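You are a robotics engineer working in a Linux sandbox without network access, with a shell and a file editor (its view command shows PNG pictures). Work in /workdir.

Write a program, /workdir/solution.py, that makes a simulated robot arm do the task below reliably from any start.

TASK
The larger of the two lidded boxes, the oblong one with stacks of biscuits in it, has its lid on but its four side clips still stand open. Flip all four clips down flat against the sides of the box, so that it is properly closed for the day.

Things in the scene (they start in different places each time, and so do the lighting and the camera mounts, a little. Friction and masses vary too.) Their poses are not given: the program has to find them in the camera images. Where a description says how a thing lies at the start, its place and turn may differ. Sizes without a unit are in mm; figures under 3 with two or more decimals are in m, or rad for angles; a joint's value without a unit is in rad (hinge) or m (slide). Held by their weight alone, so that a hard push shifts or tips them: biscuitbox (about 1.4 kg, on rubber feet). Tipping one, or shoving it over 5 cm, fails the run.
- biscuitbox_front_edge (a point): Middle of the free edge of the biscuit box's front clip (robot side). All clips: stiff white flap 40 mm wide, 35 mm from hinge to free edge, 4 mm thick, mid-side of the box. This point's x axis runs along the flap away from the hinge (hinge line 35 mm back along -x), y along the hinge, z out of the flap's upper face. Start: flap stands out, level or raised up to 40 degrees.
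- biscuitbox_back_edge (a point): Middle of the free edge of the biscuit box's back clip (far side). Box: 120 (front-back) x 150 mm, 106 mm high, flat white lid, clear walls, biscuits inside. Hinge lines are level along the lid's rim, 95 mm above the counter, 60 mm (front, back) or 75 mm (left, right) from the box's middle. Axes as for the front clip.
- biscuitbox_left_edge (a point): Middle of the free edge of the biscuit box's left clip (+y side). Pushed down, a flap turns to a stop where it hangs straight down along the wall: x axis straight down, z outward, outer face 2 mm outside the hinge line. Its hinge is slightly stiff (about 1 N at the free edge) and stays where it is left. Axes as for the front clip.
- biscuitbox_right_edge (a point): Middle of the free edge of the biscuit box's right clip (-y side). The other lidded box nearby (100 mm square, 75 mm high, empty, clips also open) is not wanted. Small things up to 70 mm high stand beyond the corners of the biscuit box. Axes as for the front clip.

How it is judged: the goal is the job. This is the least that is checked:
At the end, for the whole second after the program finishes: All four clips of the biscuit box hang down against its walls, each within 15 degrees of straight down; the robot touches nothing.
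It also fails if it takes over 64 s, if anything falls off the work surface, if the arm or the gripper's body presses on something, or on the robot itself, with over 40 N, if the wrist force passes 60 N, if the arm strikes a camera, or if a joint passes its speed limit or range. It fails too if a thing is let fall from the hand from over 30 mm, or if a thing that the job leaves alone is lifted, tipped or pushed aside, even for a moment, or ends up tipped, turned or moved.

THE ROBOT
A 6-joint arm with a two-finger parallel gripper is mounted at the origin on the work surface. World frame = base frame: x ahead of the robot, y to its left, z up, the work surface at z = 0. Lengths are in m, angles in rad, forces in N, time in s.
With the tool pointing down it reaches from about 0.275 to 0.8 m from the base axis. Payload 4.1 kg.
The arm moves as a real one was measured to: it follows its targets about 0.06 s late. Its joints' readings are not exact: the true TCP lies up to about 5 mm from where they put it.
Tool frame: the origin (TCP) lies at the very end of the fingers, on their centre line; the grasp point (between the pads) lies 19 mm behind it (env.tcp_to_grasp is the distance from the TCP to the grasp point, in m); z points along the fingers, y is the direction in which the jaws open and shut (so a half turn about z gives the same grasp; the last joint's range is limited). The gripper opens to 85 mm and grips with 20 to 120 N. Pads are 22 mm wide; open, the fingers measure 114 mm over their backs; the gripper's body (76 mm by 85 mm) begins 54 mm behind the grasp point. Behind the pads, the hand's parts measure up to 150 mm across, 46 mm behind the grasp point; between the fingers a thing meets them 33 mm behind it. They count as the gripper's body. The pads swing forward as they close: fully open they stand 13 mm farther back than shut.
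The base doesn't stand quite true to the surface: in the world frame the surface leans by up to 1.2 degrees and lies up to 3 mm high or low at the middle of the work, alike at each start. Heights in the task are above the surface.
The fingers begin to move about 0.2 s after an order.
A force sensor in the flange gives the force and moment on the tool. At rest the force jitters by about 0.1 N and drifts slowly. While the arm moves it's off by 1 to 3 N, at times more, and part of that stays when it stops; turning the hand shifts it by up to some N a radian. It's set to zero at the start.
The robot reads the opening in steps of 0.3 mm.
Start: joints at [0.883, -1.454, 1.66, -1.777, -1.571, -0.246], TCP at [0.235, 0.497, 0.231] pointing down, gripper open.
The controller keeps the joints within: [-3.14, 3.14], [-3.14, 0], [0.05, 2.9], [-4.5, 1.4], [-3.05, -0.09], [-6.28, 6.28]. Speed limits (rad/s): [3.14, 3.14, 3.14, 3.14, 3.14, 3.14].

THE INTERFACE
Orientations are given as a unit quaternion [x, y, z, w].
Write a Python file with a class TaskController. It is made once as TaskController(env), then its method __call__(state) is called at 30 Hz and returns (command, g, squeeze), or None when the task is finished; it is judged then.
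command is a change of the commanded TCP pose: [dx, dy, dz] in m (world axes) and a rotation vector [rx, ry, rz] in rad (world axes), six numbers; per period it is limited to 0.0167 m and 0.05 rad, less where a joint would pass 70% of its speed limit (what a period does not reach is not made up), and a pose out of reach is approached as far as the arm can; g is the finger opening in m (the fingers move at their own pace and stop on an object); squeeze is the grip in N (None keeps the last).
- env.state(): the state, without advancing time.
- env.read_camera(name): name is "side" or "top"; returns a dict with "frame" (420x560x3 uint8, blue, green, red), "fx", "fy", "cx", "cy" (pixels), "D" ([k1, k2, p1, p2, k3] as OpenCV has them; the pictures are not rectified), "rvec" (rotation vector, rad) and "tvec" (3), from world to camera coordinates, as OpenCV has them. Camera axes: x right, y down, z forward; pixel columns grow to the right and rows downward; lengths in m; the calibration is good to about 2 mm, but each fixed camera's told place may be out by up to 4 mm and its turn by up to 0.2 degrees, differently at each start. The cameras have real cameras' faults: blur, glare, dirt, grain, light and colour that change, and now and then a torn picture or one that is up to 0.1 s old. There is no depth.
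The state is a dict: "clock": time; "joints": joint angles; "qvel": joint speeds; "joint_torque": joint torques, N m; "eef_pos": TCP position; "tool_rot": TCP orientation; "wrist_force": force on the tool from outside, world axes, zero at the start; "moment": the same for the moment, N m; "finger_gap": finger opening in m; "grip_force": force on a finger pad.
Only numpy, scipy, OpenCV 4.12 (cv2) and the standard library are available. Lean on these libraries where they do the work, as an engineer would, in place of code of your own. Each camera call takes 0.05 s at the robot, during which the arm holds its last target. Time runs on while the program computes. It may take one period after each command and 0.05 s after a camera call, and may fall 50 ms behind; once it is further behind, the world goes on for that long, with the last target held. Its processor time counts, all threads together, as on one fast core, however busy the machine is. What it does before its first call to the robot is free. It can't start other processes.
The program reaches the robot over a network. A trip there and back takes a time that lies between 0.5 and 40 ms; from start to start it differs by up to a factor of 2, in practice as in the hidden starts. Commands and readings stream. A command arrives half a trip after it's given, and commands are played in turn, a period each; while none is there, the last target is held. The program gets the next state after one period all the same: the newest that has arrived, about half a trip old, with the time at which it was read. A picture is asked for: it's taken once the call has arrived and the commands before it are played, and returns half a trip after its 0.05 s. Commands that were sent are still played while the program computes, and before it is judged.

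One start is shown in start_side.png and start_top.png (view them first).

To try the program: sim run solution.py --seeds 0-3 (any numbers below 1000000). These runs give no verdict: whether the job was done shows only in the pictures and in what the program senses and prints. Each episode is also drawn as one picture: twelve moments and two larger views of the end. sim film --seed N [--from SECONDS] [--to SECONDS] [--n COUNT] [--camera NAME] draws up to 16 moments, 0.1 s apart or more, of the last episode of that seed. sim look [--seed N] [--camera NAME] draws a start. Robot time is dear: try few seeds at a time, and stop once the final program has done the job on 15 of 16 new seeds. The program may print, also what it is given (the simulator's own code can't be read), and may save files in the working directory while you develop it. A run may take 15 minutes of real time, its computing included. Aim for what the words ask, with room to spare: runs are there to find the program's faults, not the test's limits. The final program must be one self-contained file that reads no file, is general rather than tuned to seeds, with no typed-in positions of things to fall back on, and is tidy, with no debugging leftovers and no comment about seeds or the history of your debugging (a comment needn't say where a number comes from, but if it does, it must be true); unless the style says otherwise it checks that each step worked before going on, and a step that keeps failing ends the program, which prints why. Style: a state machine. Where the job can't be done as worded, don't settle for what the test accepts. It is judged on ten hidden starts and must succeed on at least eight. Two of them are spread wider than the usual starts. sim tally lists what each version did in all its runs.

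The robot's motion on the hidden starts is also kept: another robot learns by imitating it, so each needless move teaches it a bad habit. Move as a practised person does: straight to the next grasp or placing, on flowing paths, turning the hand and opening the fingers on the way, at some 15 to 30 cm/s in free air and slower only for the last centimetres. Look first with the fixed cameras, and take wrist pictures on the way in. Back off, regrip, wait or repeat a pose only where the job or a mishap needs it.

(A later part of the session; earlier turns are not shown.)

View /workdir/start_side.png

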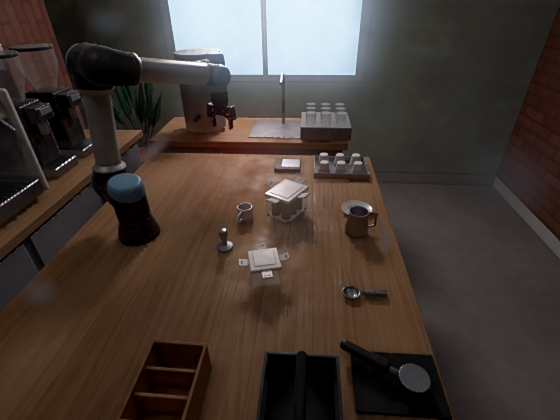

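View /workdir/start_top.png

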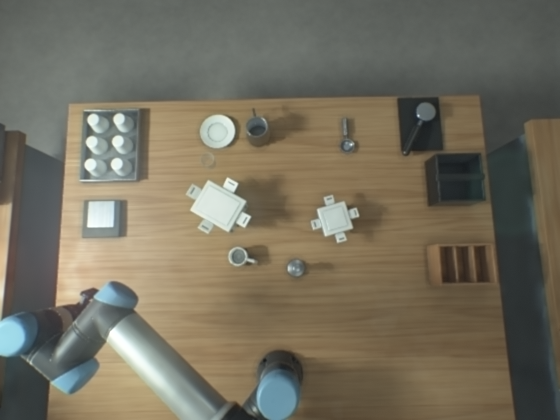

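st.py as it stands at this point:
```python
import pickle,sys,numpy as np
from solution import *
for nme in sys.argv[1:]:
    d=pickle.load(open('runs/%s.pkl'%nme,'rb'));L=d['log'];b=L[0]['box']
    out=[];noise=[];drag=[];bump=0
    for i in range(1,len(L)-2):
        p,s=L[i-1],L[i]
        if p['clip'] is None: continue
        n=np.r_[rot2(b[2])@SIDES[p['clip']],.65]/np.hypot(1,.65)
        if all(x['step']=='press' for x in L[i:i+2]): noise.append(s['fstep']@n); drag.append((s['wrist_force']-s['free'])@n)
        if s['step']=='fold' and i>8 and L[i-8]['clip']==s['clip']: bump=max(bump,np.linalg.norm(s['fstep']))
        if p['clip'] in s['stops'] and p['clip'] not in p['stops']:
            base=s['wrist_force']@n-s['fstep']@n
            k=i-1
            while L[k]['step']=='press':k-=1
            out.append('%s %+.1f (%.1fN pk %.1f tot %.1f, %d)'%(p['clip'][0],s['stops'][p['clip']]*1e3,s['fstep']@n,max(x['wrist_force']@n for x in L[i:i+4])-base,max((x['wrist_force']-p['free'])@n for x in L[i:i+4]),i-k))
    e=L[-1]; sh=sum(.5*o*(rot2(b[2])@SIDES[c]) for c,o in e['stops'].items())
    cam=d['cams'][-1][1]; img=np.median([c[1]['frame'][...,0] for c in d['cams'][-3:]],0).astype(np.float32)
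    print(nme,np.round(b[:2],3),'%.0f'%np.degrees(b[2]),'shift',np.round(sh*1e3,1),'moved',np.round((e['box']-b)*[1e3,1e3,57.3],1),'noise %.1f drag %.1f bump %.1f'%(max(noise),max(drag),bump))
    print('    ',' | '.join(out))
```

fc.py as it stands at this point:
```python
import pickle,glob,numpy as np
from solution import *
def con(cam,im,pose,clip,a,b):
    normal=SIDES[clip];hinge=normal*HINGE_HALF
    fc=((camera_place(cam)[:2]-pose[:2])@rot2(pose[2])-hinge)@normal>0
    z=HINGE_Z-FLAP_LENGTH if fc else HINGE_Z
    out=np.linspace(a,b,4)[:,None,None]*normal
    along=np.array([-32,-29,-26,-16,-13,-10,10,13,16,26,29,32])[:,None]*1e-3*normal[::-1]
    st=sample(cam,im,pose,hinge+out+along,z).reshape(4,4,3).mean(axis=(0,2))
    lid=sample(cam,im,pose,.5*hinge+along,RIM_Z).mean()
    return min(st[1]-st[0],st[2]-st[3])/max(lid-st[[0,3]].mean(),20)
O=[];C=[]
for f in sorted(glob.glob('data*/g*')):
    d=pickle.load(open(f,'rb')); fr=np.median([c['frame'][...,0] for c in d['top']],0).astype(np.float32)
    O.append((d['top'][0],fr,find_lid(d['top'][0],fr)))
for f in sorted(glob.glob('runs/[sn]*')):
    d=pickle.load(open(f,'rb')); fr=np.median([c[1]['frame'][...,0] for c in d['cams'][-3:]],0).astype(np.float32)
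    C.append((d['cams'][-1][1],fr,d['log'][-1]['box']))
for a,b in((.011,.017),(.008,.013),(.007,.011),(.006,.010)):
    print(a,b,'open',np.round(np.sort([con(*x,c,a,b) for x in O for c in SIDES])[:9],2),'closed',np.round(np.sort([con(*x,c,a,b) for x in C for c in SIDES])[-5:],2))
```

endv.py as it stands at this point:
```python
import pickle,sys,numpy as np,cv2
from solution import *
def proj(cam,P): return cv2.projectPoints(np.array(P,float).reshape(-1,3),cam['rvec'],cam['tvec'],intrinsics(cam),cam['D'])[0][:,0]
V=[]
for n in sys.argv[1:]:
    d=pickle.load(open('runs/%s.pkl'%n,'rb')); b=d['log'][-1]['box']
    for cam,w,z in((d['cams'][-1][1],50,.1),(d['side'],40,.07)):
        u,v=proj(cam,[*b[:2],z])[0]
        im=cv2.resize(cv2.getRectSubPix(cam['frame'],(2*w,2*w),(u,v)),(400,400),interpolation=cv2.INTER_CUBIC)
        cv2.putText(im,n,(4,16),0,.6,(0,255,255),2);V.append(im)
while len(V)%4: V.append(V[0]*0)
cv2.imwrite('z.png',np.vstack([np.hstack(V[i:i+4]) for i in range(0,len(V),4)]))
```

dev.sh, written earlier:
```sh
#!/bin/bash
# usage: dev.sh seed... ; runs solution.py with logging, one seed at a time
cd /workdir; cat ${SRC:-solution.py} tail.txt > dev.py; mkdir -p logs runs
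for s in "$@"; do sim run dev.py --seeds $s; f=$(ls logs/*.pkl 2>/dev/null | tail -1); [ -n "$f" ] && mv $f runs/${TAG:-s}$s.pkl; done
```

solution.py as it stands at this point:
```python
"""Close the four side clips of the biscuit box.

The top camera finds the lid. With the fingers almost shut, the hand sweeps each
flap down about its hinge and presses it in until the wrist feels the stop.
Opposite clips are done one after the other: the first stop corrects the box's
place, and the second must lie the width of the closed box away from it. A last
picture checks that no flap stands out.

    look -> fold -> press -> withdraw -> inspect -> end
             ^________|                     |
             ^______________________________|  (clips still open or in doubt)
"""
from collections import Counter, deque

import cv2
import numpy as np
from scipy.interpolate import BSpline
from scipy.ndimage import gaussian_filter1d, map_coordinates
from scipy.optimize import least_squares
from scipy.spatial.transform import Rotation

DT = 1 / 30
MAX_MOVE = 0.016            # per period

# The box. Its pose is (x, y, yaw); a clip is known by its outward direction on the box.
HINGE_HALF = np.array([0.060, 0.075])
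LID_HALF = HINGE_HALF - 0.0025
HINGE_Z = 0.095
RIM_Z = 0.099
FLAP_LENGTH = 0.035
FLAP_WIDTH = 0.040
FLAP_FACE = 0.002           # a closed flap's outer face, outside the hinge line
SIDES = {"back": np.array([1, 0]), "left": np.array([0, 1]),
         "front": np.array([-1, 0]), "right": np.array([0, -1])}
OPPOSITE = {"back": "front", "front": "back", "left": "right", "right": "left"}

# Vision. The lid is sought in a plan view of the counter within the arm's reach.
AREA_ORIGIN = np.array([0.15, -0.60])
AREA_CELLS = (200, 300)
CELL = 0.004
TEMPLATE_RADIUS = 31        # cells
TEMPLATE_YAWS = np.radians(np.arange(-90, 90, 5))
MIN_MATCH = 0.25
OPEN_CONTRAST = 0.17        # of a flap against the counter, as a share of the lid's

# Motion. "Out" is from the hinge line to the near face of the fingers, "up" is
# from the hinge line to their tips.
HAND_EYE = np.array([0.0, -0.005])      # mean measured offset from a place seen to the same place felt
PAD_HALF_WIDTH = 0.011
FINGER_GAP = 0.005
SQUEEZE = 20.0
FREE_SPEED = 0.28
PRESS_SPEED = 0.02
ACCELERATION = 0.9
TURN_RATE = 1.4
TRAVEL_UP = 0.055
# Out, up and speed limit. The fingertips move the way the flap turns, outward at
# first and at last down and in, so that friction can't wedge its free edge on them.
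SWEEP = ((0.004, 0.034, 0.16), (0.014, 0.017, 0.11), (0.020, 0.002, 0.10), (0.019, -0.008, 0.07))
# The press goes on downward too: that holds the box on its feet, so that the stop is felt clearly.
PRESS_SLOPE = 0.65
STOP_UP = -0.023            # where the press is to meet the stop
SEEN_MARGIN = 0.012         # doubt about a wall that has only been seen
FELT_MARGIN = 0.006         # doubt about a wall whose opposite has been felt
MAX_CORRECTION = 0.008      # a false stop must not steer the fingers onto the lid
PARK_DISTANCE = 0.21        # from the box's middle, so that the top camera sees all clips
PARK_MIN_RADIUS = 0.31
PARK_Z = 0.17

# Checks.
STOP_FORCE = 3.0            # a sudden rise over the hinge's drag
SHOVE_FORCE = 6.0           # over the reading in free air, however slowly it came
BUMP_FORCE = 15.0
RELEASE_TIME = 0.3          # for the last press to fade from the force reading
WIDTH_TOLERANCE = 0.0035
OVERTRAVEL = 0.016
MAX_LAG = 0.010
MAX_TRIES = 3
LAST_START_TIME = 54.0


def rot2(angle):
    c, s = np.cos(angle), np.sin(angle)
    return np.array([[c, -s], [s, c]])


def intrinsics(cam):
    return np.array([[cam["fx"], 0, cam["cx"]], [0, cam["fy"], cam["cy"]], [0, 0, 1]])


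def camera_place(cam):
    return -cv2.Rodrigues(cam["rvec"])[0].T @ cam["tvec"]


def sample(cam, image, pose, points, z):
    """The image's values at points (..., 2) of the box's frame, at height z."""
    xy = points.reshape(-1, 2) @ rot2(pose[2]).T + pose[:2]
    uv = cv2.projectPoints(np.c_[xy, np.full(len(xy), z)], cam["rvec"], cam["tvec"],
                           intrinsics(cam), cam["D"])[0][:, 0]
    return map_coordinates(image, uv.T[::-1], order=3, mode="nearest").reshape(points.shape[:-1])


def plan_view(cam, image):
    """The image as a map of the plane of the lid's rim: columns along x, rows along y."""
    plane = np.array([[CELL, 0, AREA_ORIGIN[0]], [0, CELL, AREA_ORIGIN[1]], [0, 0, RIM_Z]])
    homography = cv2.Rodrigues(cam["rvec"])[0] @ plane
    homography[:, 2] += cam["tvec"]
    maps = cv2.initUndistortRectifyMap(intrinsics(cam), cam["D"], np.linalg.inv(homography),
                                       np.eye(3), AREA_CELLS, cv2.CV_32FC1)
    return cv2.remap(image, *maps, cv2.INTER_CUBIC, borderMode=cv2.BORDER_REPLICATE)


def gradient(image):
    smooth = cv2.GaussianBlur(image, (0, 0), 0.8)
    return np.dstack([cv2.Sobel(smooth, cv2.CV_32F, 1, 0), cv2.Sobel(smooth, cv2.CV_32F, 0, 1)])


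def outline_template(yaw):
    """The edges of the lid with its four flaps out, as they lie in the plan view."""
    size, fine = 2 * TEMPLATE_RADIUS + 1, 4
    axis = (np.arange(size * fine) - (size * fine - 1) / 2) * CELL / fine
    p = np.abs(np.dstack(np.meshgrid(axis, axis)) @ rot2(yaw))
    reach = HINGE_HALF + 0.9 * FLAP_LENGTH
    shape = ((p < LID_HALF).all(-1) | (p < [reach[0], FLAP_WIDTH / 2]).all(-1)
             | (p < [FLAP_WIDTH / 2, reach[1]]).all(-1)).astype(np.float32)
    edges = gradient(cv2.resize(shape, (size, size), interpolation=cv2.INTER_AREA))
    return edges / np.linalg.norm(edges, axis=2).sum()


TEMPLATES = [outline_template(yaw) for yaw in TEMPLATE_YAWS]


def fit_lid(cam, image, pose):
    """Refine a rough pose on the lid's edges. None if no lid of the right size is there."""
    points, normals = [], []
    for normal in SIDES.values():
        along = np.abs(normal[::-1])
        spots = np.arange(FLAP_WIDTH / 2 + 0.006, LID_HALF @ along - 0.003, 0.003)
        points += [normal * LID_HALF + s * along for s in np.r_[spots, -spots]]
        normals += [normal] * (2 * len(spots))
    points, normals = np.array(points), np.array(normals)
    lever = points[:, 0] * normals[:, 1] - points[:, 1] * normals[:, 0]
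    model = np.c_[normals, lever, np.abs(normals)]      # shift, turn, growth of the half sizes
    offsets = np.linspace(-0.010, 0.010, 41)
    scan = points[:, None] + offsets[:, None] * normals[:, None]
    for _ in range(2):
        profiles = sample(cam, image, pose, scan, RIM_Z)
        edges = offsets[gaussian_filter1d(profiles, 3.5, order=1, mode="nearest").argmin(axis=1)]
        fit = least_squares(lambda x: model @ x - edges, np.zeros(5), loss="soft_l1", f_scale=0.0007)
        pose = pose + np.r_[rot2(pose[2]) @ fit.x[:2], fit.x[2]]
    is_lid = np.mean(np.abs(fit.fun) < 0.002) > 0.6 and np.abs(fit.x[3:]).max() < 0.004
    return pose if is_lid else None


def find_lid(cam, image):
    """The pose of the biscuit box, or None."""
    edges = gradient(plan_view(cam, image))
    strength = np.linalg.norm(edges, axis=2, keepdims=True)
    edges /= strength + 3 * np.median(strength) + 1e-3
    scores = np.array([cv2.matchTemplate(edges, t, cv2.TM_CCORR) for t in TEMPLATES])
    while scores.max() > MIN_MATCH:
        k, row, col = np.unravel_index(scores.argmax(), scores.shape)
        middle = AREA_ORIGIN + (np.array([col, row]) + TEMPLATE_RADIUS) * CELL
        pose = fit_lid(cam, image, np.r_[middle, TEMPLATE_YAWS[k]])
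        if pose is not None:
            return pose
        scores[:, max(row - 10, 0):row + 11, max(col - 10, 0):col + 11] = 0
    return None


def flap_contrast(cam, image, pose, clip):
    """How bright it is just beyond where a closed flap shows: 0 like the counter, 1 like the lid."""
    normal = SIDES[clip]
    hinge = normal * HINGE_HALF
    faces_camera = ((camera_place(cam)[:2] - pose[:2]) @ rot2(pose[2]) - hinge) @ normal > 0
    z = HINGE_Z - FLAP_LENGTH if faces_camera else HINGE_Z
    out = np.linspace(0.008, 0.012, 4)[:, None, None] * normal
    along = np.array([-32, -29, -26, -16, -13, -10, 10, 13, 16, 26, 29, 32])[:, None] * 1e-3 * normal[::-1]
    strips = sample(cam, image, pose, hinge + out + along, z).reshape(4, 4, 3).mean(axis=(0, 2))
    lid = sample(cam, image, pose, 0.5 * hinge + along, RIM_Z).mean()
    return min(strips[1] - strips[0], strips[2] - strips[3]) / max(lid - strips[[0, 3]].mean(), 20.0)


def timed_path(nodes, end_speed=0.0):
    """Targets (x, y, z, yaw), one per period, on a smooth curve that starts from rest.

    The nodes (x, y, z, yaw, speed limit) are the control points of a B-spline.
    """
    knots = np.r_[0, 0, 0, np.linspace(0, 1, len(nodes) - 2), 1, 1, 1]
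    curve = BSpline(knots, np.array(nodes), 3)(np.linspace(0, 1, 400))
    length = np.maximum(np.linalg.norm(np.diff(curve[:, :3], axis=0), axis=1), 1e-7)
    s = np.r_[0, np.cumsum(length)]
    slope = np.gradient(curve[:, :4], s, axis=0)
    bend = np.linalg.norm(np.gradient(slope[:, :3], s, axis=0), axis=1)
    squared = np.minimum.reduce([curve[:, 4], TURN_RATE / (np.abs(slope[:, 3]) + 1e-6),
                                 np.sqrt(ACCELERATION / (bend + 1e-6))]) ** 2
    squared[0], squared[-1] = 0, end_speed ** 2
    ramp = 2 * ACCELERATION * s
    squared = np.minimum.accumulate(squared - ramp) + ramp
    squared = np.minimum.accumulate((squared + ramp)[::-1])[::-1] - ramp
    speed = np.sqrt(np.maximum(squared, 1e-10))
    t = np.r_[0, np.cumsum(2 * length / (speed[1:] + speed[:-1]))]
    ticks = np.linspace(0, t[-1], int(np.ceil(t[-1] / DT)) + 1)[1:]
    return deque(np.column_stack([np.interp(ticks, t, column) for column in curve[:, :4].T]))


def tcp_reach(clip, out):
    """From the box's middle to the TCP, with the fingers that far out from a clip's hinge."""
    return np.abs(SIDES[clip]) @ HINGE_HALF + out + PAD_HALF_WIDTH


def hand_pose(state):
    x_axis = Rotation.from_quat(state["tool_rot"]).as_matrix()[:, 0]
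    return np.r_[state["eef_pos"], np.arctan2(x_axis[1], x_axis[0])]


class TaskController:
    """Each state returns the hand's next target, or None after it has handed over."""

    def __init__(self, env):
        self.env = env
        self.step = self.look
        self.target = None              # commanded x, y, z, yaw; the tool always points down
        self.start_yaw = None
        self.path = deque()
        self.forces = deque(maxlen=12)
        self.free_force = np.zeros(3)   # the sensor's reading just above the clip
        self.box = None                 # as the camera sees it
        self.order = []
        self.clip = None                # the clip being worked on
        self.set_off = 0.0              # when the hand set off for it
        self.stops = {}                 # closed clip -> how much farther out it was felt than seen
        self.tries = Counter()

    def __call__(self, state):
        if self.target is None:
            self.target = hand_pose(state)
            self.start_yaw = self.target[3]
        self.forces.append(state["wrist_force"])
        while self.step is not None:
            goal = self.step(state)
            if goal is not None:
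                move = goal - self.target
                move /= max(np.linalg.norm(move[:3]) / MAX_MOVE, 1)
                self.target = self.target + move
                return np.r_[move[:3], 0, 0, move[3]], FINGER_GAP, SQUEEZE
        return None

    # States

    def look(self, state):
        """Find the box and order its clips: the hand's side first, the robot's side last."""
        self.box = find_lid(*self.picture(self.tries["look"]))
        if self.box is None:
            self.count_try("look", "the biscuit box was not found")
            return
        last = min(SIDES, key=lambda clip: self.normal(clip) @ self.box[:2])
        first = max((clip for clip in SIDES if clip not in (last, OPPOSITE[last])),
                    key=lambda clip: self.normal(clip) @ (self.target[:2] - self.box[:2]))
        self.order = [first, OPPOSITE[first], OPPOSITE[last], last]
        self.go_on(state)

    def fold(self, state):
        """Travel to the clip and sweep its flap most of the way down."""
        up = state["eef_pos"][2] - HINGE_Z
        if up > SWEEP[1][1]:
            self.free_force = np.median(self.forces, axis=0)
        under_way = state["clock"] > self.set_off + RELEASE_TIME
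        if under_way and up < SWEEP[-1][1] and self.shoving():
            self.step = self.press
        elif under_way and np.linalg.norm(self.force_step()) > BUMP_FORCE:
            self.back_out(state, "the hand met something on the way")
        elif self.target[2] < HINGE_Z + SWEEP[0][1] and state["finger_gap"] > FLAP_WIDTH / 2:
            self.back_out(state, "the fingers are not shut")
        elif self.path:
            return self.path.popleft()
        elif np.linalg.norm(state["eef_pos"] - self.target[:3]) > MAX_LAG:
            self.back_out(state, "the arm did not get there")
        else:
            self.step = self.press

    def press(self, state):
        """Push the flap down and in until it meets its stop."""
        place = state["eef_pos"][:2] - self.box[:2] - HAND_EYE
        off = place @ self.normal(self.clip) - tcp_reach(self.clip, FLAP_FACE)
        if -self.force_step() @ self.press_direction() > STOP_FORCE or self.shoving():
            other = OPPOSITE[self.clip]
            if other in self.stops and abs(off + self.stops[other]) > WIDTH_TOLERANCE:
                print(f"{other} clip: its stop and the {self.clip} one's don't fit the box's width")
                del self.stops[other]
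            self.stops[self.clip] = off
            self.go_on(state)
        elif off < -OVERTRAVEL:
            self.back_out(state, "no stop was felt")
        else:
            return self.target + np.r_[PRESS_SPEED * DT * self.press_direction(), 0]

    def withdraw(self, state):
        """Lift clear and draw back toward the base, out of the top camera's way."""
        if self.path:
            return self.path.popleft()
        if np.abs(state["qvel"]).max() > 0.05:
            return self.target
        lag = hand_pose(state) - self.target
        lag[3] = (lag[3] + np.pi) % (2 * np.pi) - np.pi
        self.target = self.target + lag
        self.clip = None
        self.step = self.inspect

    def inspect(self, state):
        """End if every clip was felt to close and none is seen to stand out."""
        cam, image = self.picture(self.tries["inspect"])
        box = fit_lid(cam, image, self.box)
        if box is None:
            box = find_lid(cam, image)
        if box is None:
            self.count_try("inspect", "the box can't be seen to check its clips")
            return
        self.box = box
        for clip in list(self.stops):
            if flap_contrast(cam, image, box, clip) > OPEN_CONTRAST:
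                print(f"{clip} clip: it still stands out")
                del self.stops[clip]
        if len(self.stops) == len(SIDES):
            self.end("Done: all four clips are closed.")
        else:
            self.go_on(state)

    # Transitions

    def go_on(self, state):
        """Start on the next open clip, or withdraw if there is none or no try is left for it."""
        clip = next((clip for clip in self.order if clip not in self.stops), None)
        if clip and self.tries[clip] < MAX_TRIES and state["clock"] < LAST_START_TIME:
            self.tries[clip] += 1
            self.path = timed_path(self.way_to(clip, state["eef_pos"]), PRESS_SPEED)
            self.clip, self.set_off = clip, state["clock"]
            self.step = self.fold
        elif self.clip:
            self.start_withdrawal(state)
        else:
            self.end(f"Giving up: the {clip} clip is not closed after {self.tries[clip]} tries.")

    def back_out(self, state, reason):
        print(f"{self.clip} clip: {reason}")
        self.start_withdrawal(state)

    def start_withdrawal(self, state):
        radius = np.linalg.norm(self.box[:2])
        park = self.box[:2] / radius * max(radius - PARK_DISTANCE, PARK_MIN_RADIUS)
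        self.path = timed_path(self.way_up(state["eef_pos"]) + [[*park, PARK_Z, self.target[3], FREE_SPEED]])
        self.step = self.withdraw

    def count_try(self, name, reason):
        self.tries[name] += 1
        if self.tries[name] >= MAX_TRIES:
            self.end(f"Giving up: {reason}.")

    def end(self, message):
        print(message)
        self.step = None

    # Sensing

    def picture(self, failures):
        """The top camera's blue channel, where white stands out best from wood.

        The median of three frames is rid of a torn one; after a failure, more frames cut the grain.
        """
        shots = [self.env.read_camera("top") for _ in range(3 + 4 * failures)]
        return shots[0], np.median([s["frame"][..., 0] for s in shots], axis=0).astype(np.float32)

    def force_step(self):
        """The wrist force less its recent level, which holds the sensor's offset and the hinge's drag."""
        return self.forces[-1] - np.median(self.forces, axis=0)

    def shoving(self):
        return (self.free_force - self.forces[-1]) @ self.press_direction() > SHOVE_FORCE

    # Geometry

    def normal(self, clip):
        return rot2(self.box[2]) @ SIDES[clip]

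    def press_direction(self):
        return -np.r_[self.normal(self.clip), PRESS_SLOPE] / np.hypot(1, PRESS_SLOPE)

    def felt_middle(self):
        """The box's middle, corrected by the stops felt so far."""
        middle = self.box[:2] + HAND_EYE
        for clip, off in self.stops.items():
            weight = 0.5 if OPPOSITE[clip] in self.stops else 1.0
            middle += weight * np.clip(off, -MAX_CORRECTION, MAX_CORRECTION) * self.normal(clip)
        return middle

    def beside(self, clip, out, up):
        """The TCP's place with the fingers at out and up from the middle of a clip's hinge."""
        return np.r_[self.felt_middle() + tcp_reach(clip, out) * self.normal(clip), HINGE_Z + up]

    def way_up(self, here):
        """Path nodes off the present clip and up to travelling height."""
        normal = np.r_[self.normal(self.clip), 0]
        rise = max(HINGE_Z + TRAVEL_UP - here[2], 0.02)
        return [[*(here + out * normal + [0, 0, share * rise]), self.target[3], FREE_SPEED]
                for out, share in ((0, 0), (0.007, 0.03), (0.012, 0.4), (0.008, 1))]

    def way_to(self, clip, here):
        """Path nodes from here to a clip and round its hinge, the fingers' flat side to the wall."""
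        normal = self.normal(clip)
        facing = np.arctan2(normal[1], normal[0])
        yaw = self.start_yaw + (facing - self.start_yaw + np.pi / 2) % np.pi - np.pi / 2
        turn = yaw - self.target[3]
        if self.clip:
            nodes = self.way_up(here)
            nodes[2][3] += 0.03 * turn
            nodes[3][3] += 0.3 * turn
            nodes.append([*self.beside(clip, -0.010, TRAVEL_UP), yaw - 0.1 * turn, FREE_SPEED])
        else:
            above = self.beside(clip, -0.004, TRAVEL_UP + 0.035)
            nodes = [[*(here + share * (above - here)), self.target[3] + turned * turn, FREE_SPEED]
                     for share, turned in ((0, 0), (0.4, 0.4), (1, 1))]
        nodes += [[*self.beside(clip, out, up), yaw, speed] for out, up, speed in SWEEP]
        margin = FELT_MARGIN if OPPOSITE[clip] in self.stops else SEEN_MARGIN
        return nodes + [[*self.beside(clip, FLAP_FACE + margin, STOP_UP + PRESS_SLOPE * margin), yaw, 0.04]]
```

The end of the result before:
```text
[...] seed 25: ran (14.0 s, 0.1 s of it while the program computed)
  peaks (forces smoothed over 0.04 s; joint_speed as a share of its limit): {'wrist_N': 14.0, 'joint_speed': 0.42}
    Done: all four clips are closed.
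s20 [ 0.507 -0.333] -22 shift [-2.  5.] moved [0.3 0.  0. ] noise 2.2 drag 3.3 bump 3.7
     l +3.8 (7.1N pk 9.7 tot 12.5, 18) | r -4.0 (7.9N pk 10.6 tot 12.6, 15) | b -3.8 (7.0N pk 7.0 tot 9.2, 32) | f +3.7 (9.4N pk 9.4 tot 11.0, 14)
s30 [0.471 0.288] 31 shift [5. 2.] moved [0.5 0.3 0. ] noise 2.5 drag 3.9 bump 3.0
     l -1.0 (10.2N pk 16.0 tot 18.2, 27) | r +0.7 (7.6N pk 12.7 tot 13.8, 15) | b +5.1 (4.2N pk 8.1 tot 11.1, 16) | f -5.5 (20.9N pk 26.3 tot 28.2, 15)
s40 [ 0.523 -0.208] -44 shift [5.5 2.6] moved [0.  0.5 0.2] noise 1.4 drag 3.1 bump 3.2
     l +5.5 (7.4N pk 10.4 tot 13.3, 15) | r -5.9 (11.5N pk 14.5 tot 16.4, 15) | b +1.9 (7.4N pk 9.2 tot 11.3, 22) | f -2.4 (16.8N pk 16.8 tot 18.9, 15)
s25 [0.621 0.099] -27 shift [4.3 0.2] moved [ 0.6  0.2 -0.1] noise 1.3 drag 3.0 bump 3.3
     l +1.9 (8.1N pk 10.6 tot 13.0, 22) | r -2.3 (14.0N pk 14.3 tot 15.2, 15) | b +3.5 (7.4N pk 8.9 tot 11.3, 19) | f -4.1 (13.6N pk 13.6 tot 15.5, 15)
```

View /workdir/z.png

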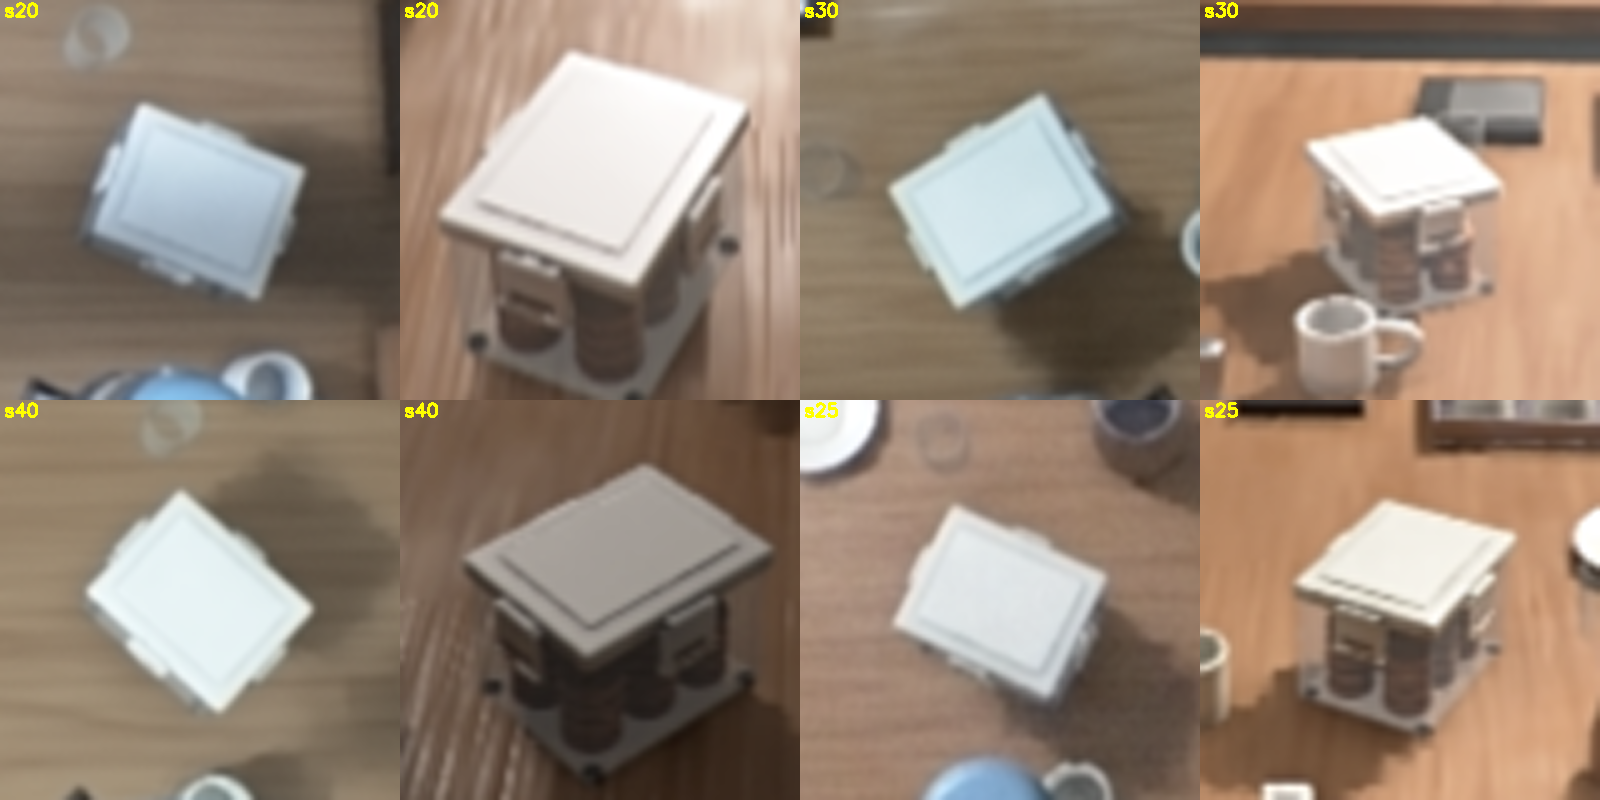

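```bash
cd /workdir; sed -i 's/^PRESS_SLOPE = 0.65/PRESS_SLOPE = 0.35/; s/^PRESS_SPEED = 0.02$/PRESS_SPEED = 0.016/; s/^STOP_UP = -0.023/STOP_UP = -0.021/; s/^FELT_MARGIN = 0.006/FELT_MARGIN = 0.005/; s/^STOP_FORCE = 3.0/STOP_FORCE = 3.0/' solution.py; sed -i 's/\.65/.35/g' st.py
F='grep -v -e drawn -e ^1.run -e printed'; ./dev.sh 20 30 35 | $F; python3 st.py s20 s30 s35; python3 fc.py | sed -n 2p; python3 endv.py s20 s30 s35; sim film --seed 30 --from 3.6 --to 5.9 --n 12 --camera side
```

View /workdir/z.png

```text
seed 20: ran (15.37 s, 0.1 s of it while the program computed)
  peaks (forces smoothed over 0.04 s; joint_speed as a share of its limit): {'wrist_N': 9.8, 'joint_speed': 0.52}
    Done: all four clips are closed.
seed 30: ran (13.01 s, 0.1 s of it while the program computed)
  peaks (forces smoothed over 0.04 s; joint_speed as a share of its limit): {'wrist_N': 17.09, 'joint_speed': 0.53}
    Done: all four clips are closed.
seed 35: ran (15.64 s, 0.11 s of it while the program computed)
  peaks (forces smoothed over 0.04 s; joint_speed as a share of its limit): {'wrist_N': 17.14, 'joint_speed': 0.51}
    Done: all four clips are closed.
s20 [ 0.507 -0.333] -22 shift [-2.1  4.9] moved [ 0. -0.  0.] noise 2.5 drag 3.7 bump 2.8
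     l +3.7 (8.0N pk 8.2 tot 10.9, 20) | r -3.9 (5.7N pk 5.9 tot 7.7, 14) | b -3.7 (5.8N pk 5.8 tot 8.1, 35) | f +3.8 (9.9N pk 9.9 tot 12.3, 13)
s30 [0.471 0.288] 31 shift [4.7 1.9] moved [-0.2 -0.1 -0.1] noise 1.2 drag 3.0 bump 3.2
     l -0.8 (5.3N pk 10.1 tot 12.4, 29) | r +0.7 (5.0N pk 8.7 tot 9.7, 14) | b +5.0 (6.2N pk 6.7 tot 9.4, 18) | f -4.9 (5.6N pk 18.0 tot 19.1, 13)
s35 [ 0.542 -0.31 ] 20 shift [-2.1  0.4] moved [ 0.2  0.2 -0.1] noise 2.3 drag 3.5 bump 3.0
     f +1.7 (8.5N pk 10.6 tot 13.3, 24) | b -2.0 (5.3N pk 7.7 tot 9.6, 14) | r -1.2 (5.1N pk 5.1 tot 6.8, 30) | l +0.9 (13.0N pk 17.1 tot 19.0, 14)
0.008 0.013 open [0.03 0.09 0.09 0.14 0.18 0.22 0.24 0.32 0.33] closed [0.04 0.05 0.05 0.05 0.07]
picture: /workdir/pics/part_0_30.png
```

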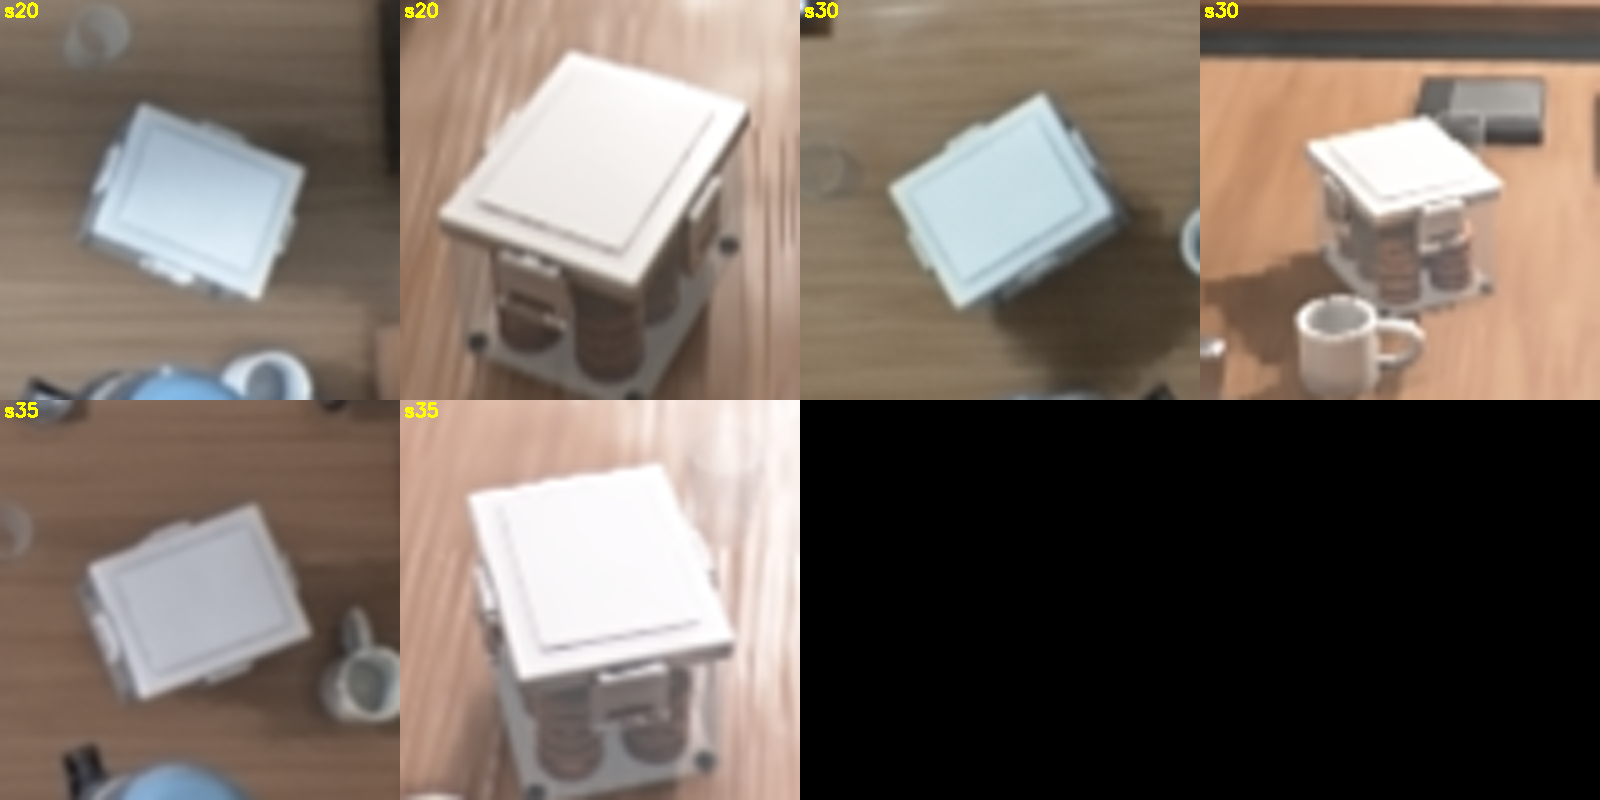

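```bash
cd /workdir; python3 - <<'E'
import pickle,numpy as np
from solution import *
for nm in('s20','s35'):
  L=pickle.load(open('/workdir/runs/%s.pkl'%nm,'rb'))['log']
  for c in SIDES:
    n=np.r_[rot2(L[0]['box'][2])@SIDES[c],.35]/np.hypot(1,.35)
    print(nm,c,*['%.1f'%(s['fstep']@n) for s in L if s['clip']==c and s['step']=='press'])
E
```

View /workdir/pics/part_0_30.png

```text
s20 back 0.3 0.7 0.3 2.1 2.0 2.5 1.8 2.1 0.9 1.0 0.4 0.1 -0.6 0.2 0.2 -0.2 -0.9 -0.4 -0.4 -0.6 0.0 -0.1 -0.4 -0.3 -0.3 -0.6 -0.2 -0.9 -0.0 -0.2 -0.2 0.5 0.5 1.4
s20 left 1.0 0.6 0.8 1.3 1.2 1.4 1.0 1.5 0.5 0.6 0.3 -0.0 -0.6 -0.1 -0.3 -0.1 0.3 0.8 0.5
s20 front 0.4 0.0 0.1 0.2 0.3 0.3 1.0 0.4 0.8 0.8 0.7 0.3
s20 right 0.3 -0.2 -0.2 0.4 0.3 -0.1 0.6 0.5 0.6 0.5 0.5 0.3 0.6
s35 back 0.3 0.9 0.2 0.9 0.1 -0.3 0.0 0.1 0.7 0.5 0.6 0.0 0.4
s35 left 0.9 1.2 0.7 0.2 -0.1 -0.2 0.4 0.4 0.6 0.6 0.4 0.2 2.3
s35 front 1.3 1.0 0.2 0.4 1.0 1.3 1.0 0.7 0.8 0.3 0.4 -0.1 -0.1 0.0 -0.4 -0.7 -0.5 -1.0 -0.7 -0.6 -0.2 0.2 0.4
s35 right 0.6 0.6 0.6 1.4 2.2 2.3 1.4 1.7 1.3 0.6 0.4 0.3 -0.3 0.0 -0.5 -0.5 -0.0 -0.5 -0.3 -0.4 -0.4 0.1 -0.0 0.1 -0.0 0.1 0.9 -0.1 1.0
```

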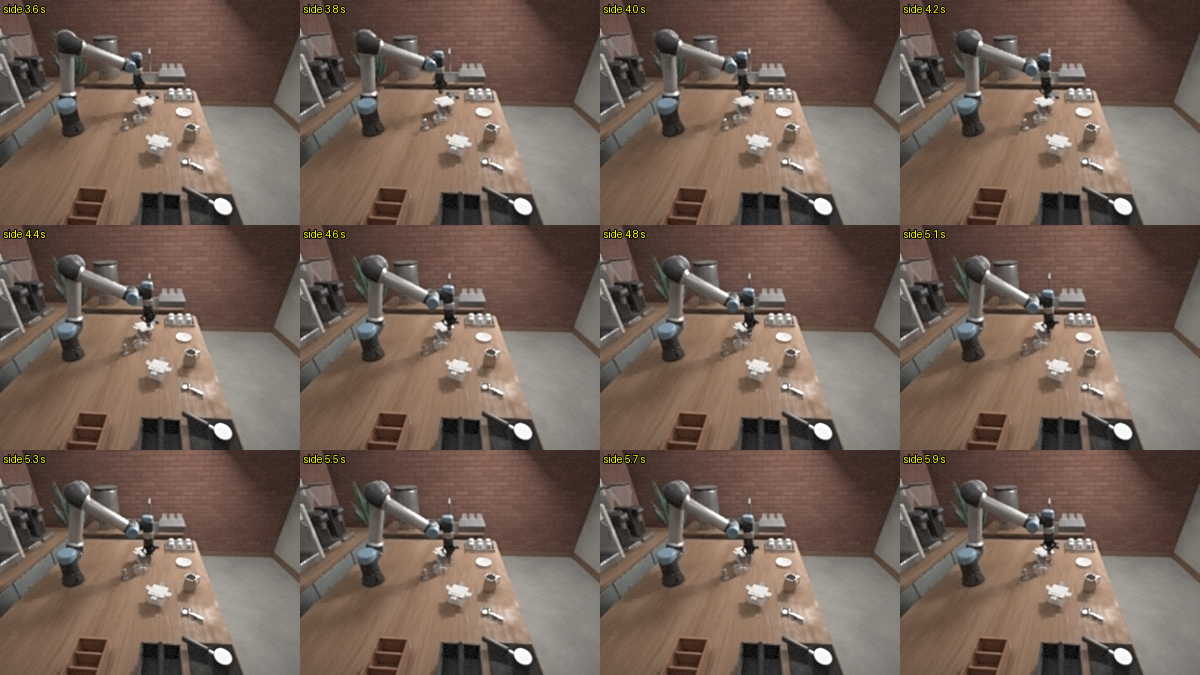

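```bash
cd /workdir; sed -i 's/^STOP_FORCE = 3.0/STOP_FORCE = 3.8/' solution.py; md5sum solution.py
cat > ends.py <<'E'
import sys,glob,os,cv2,numpy as np
V=[]
for s in sys.argv[1:]:
    f=max(glob.glob('pics/film_*_%s.png'%s),key=os.path.getmtime); im=cv2.imread(f)[675:]
    a=cv2.resize(im[130:320,150:450],None,fx=1.6,fy=1.6,interpolation=cv2.INTER_CUBIC)
    b=cv2.resize(im[160:312,770:1010],(480,304),interpolation=cv2.INTER_CUBIC)
    v=np.hstack([a,b]); cv2.putText(v,s,(4,20),0,.7,(0,255,255),2); V.append(v)
cv2.imwrite('z.png',np.vstack([np.hstack(V[i:i+2]) for i in range(0,len(V),2)]))
E
F='grep -v -e drawn -e ^[0-9].run -e printed'; sim run solution.py --seeds 1000-1003 | $F; sim run solution.py --seeds 1004-1007 | $F; ls pics | tail -30 | tr '\n' ' '; python3 ends.py $(seq 1000 1007)
```

View /workdir/z.png

```text
0acbbe72bfb25fd7432d6ecaedba660f  solution.py
seed 1000: ran (15.31 s, 0.12 s of it while the program computed)
  peaks (forces smoothed over 0.04 s; joint_speed as a share of its limit): {'wrist_N': 8.24, 'joint_speed': 0.52}
    Done: all four clips are closed.
seed 1001: ran (13.76 s, 0.11 s of it while the program computed)
  peaks (forces smoothed over 0.04 s; joint_speed as a share of its limit): {'wrist_N': 16.09, 'joint_speed': 0.52}
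    Done: all four clips are closed.
seed 1002: ran (15.13 s, 0.11 s of it while the program computed)
  peaks (forces smoothed over 0.04 s; joint_speed as a share of its limit): {'wrist_N': 12.06, 'joint_speed': 0.52}
    Done: all four clips are closed.
seed 1003: ran (13.72 s, 0.12 s of it while the program computed)
  peaks (forces smoothed over 0.04 s; joint_speed as a share of its limit): {'wrist_N': 10.59, 'joint_speed': 0.52}
    Done: all four clips are closed.
seed 1004: ran (12.92 s, 0.11 s of it while the program computed)
  peaks (forces smoothed over 0.04 s; joint_speed as a share of its limit): {'wrist_N': 10.74, 'joint_speed': 0.52}
    Done: all four clips are closed.
seed 1005: ran (13.32 s, 0.1 s of it while the program computed)
  peaks (forces smoothed over 0.04 s; joint_speed as a share of its limit): {'wrist_N': 9.64, 'joint_speed': 0.52}
    Done: all four clips are closed.
seed 1006: ran (15.01 s, 0.11 s of it while the program computed)
  peaks (forces smoothed over 0.04 s; joint_speed as a share of its limit): {'wrist_N': 8.2, 'joint_speed': 0.52}
    Done: all four clips are closed.
seed 1007: ran (14.39 s, 0.11 s of it while the program computed)
  peaks (forces smoothed over 0.04 s; joint_speed as a share of its limit): {'wrist_N': 8.78, 'joint_speed': 0.51}
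    Done: all four clips are closed.
film_14_1.png film_15_4.png film_16_5.png film_17_9.png film_18_1.png film_19_6.png film_20_7.png film_21_11.png film_46_32.png film_47_20.png film_48_28.png film_49_20.png film_50_20.png film_51_30.png film_52_40.png film_53_25.png film_54_20.png film_55_30.png film_56_35.png film_60_1000.png film_60_1001.png film_60_1002.png film_60_1003.png film_64_1004.png film_64_1005.png film_64_1006.png film_64_1007.png look_1.png look_2.png part_0_30.png
```

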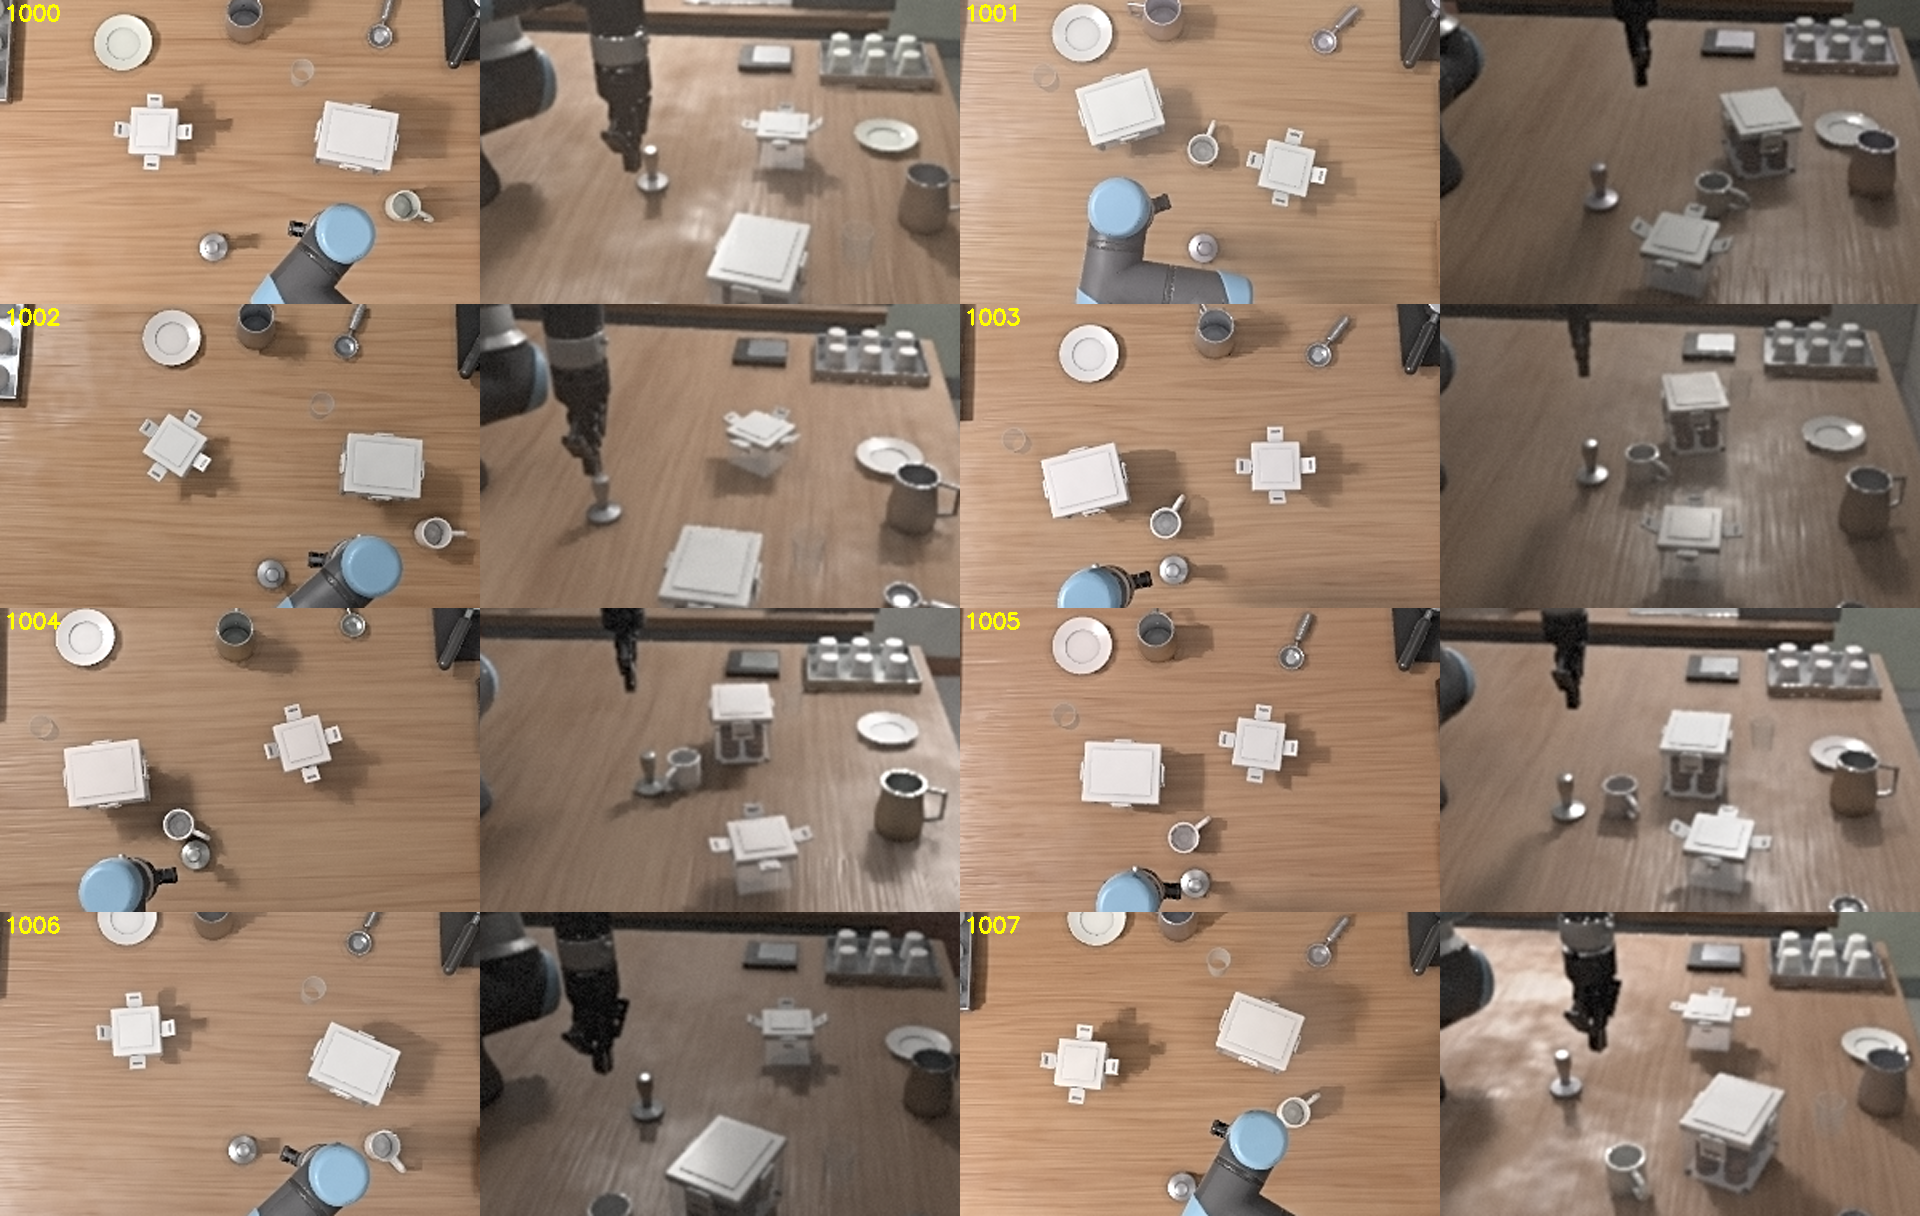

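```bash
cd /workdir; F='grep -v -e drawn -e ^[0-9].run -e printed'; sim run solution.py --seeds 1008-1011 | $F; sim run solution.py --seeds 1012-1015 | $F; python3 ends.py $(seq 1008 1015); md5sum solution.py; sim tally
```

View /workdir/z.png

```text
seed 1008: ran (15.83 s, 0.11 s of it while the program computed)
  peaks (forces smoothed over 0.04 s; joint_speed as a share of its limit): {'wrist_N': 13.27, 'joint_speed': 0.42}
    Done: all four clips are closed.
seed 1009: ran (13.28 s, 0.12 s of it while the program computed)
  peaks (forces smoothed over 0.04 s; joint_speed as a share of its limit): {'wrist_N': 13.39, 'joint_speed': 0.52}
    Done: all four clips are closed.
seed 1010: ran (14.5 s, 0.12 s of it while the program computed)
  peaks (forces smoothed over 0.04 s; joint_speed as a share of its limit): {'wrist_N': 20.33, 'joint_speed': 0.52}
    Done: all four clips are closed.
seed 1011: ran (14.82 s, 0.12 s of it while the program computed)
  peaks (forces smoothed over 0.04 s; joint_speed as a share of its limit): {'wrist_N': 13.37, 'joint_speed': 0.53}
    Done: all four clips are closed.
seed 1012: ran (13.72 s, 0.11 s of it while the program computed)
  peaks (forces smoothed over 0.04 s; joint_speed as a share of its limit): {'wrist_N': 14.06, 'joint_speed': 0.53}
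    Done: all four clips are closed.
seed 1013: ran (13.81 s, 0.11 s of it while the program computed)
  peaks (forces smoothed over 0.04 s; joint_speed as a share of its limit): {'wrist_N': 14.42, 'joint_speed': 0.51}
    Done: all four clips are closed.
seed 1014: ran (14.88 s, 0.12 s of it while the program computed)
  peaks (forces smoothed over 0.04 s; joint_speed as a share of its limit): {'wrist_N': 18.44, 'joint_speed': 0.53}
    Done: all four clips are closed.
seed 1015: ran (14.68 s, 0.12 s of it while the program computed)
  peaks (forces smoothed over 0.04 s; joint_speed as a share of its limit): {'wrist_N': 9.4, 'joint_speed': 0.52}
    Done: all four clips are closed.
0acbbe72bfb25fd7432d6ecaedba660f  solution.py
versions 1-1: 2 runs
version 2, grab.py: 10 runs, on seeds 2-11; peak wrist force 0 N, highest fall 0 mm, largest shift of a thing to be left alone 0 mm
version 3, dev.py: 1 runs, on seeds 0; peak wrist force 7 N, highest fall 0 mm, largest shift of a thing to be left alone 0 mm
version 4, dev.py: 4 runs, on seeds 1,4-5,9; peak wrist force 27 N, highest fall 0 mm, largest shift of a thing to be left alone 0 mm
version 5, dev.py: 4 runs, on seeds 1,6-7,11; peak wrist force 18 N, highest fall 0 mm, largest shift of a thing to be left alone 0 mm
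version 6, grab.py: 24 runs, on seeds 20-43; peak wrist force 0 N, highest fall 0 mm, largest shift of a thing to be left alone 0 mm
version 7, dev.py: 1 runs, on seeds 32; peak wrist force 16 N, highest fall 0 mm, largest shift of a thing to be left alone 0 mm
version 8, dev.py: 1 runs, on seeds 20; peak wrist force 14 N, highest fall 0 mm, largest shift of a thing to be left alone 0 mm
version 9, dev.py: 1 runs, on seeds 28; peak wrist force 20 N, highest fall 0 mm, largest shift of a thing to be left alone 0 mm
version 10, dev.py: 1 runs, on seeds 20; peak wrist force 6 N, highest fall 0 mm, largest shift of a thing to be left alone 0 mm
version 11, dev.py: 4 runs, on seeds 20,25,30,40; peak wrist force 23 N, highest fall 0 mm, largest shift of a thing to be left alone 0 mm
version 12, dev.py: 3 runs, on seeds 20,30,35; peak wrist force 17 N, highest fall 0 mm, largest shift of a thing to be left alone 0 mm
version 13, solution.py as it stands: 16 runs, on seeds 1000-1015; peak wrist force 20 N, highest fall 0 mm, largest shift of a thing to be left alone 0 mm
```

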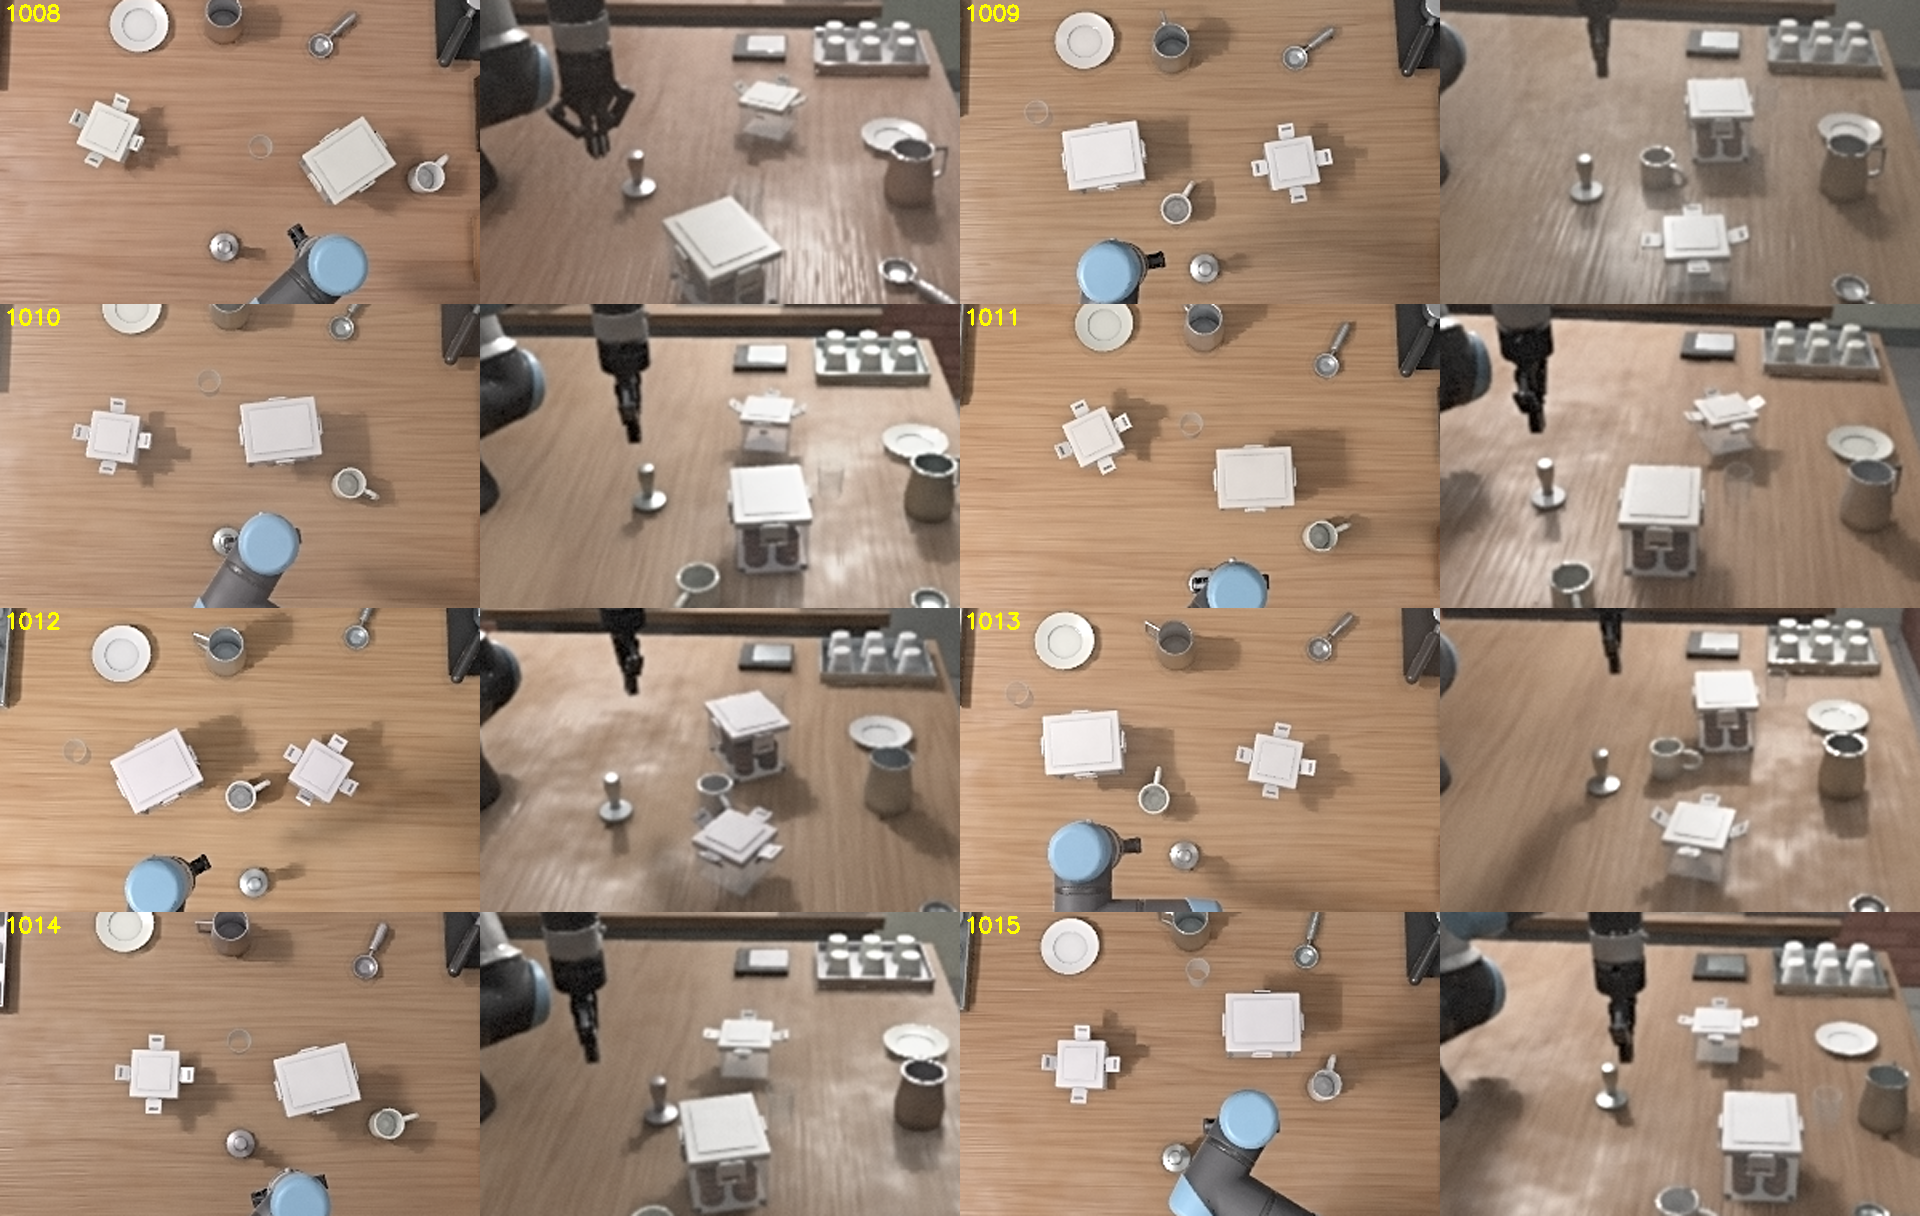

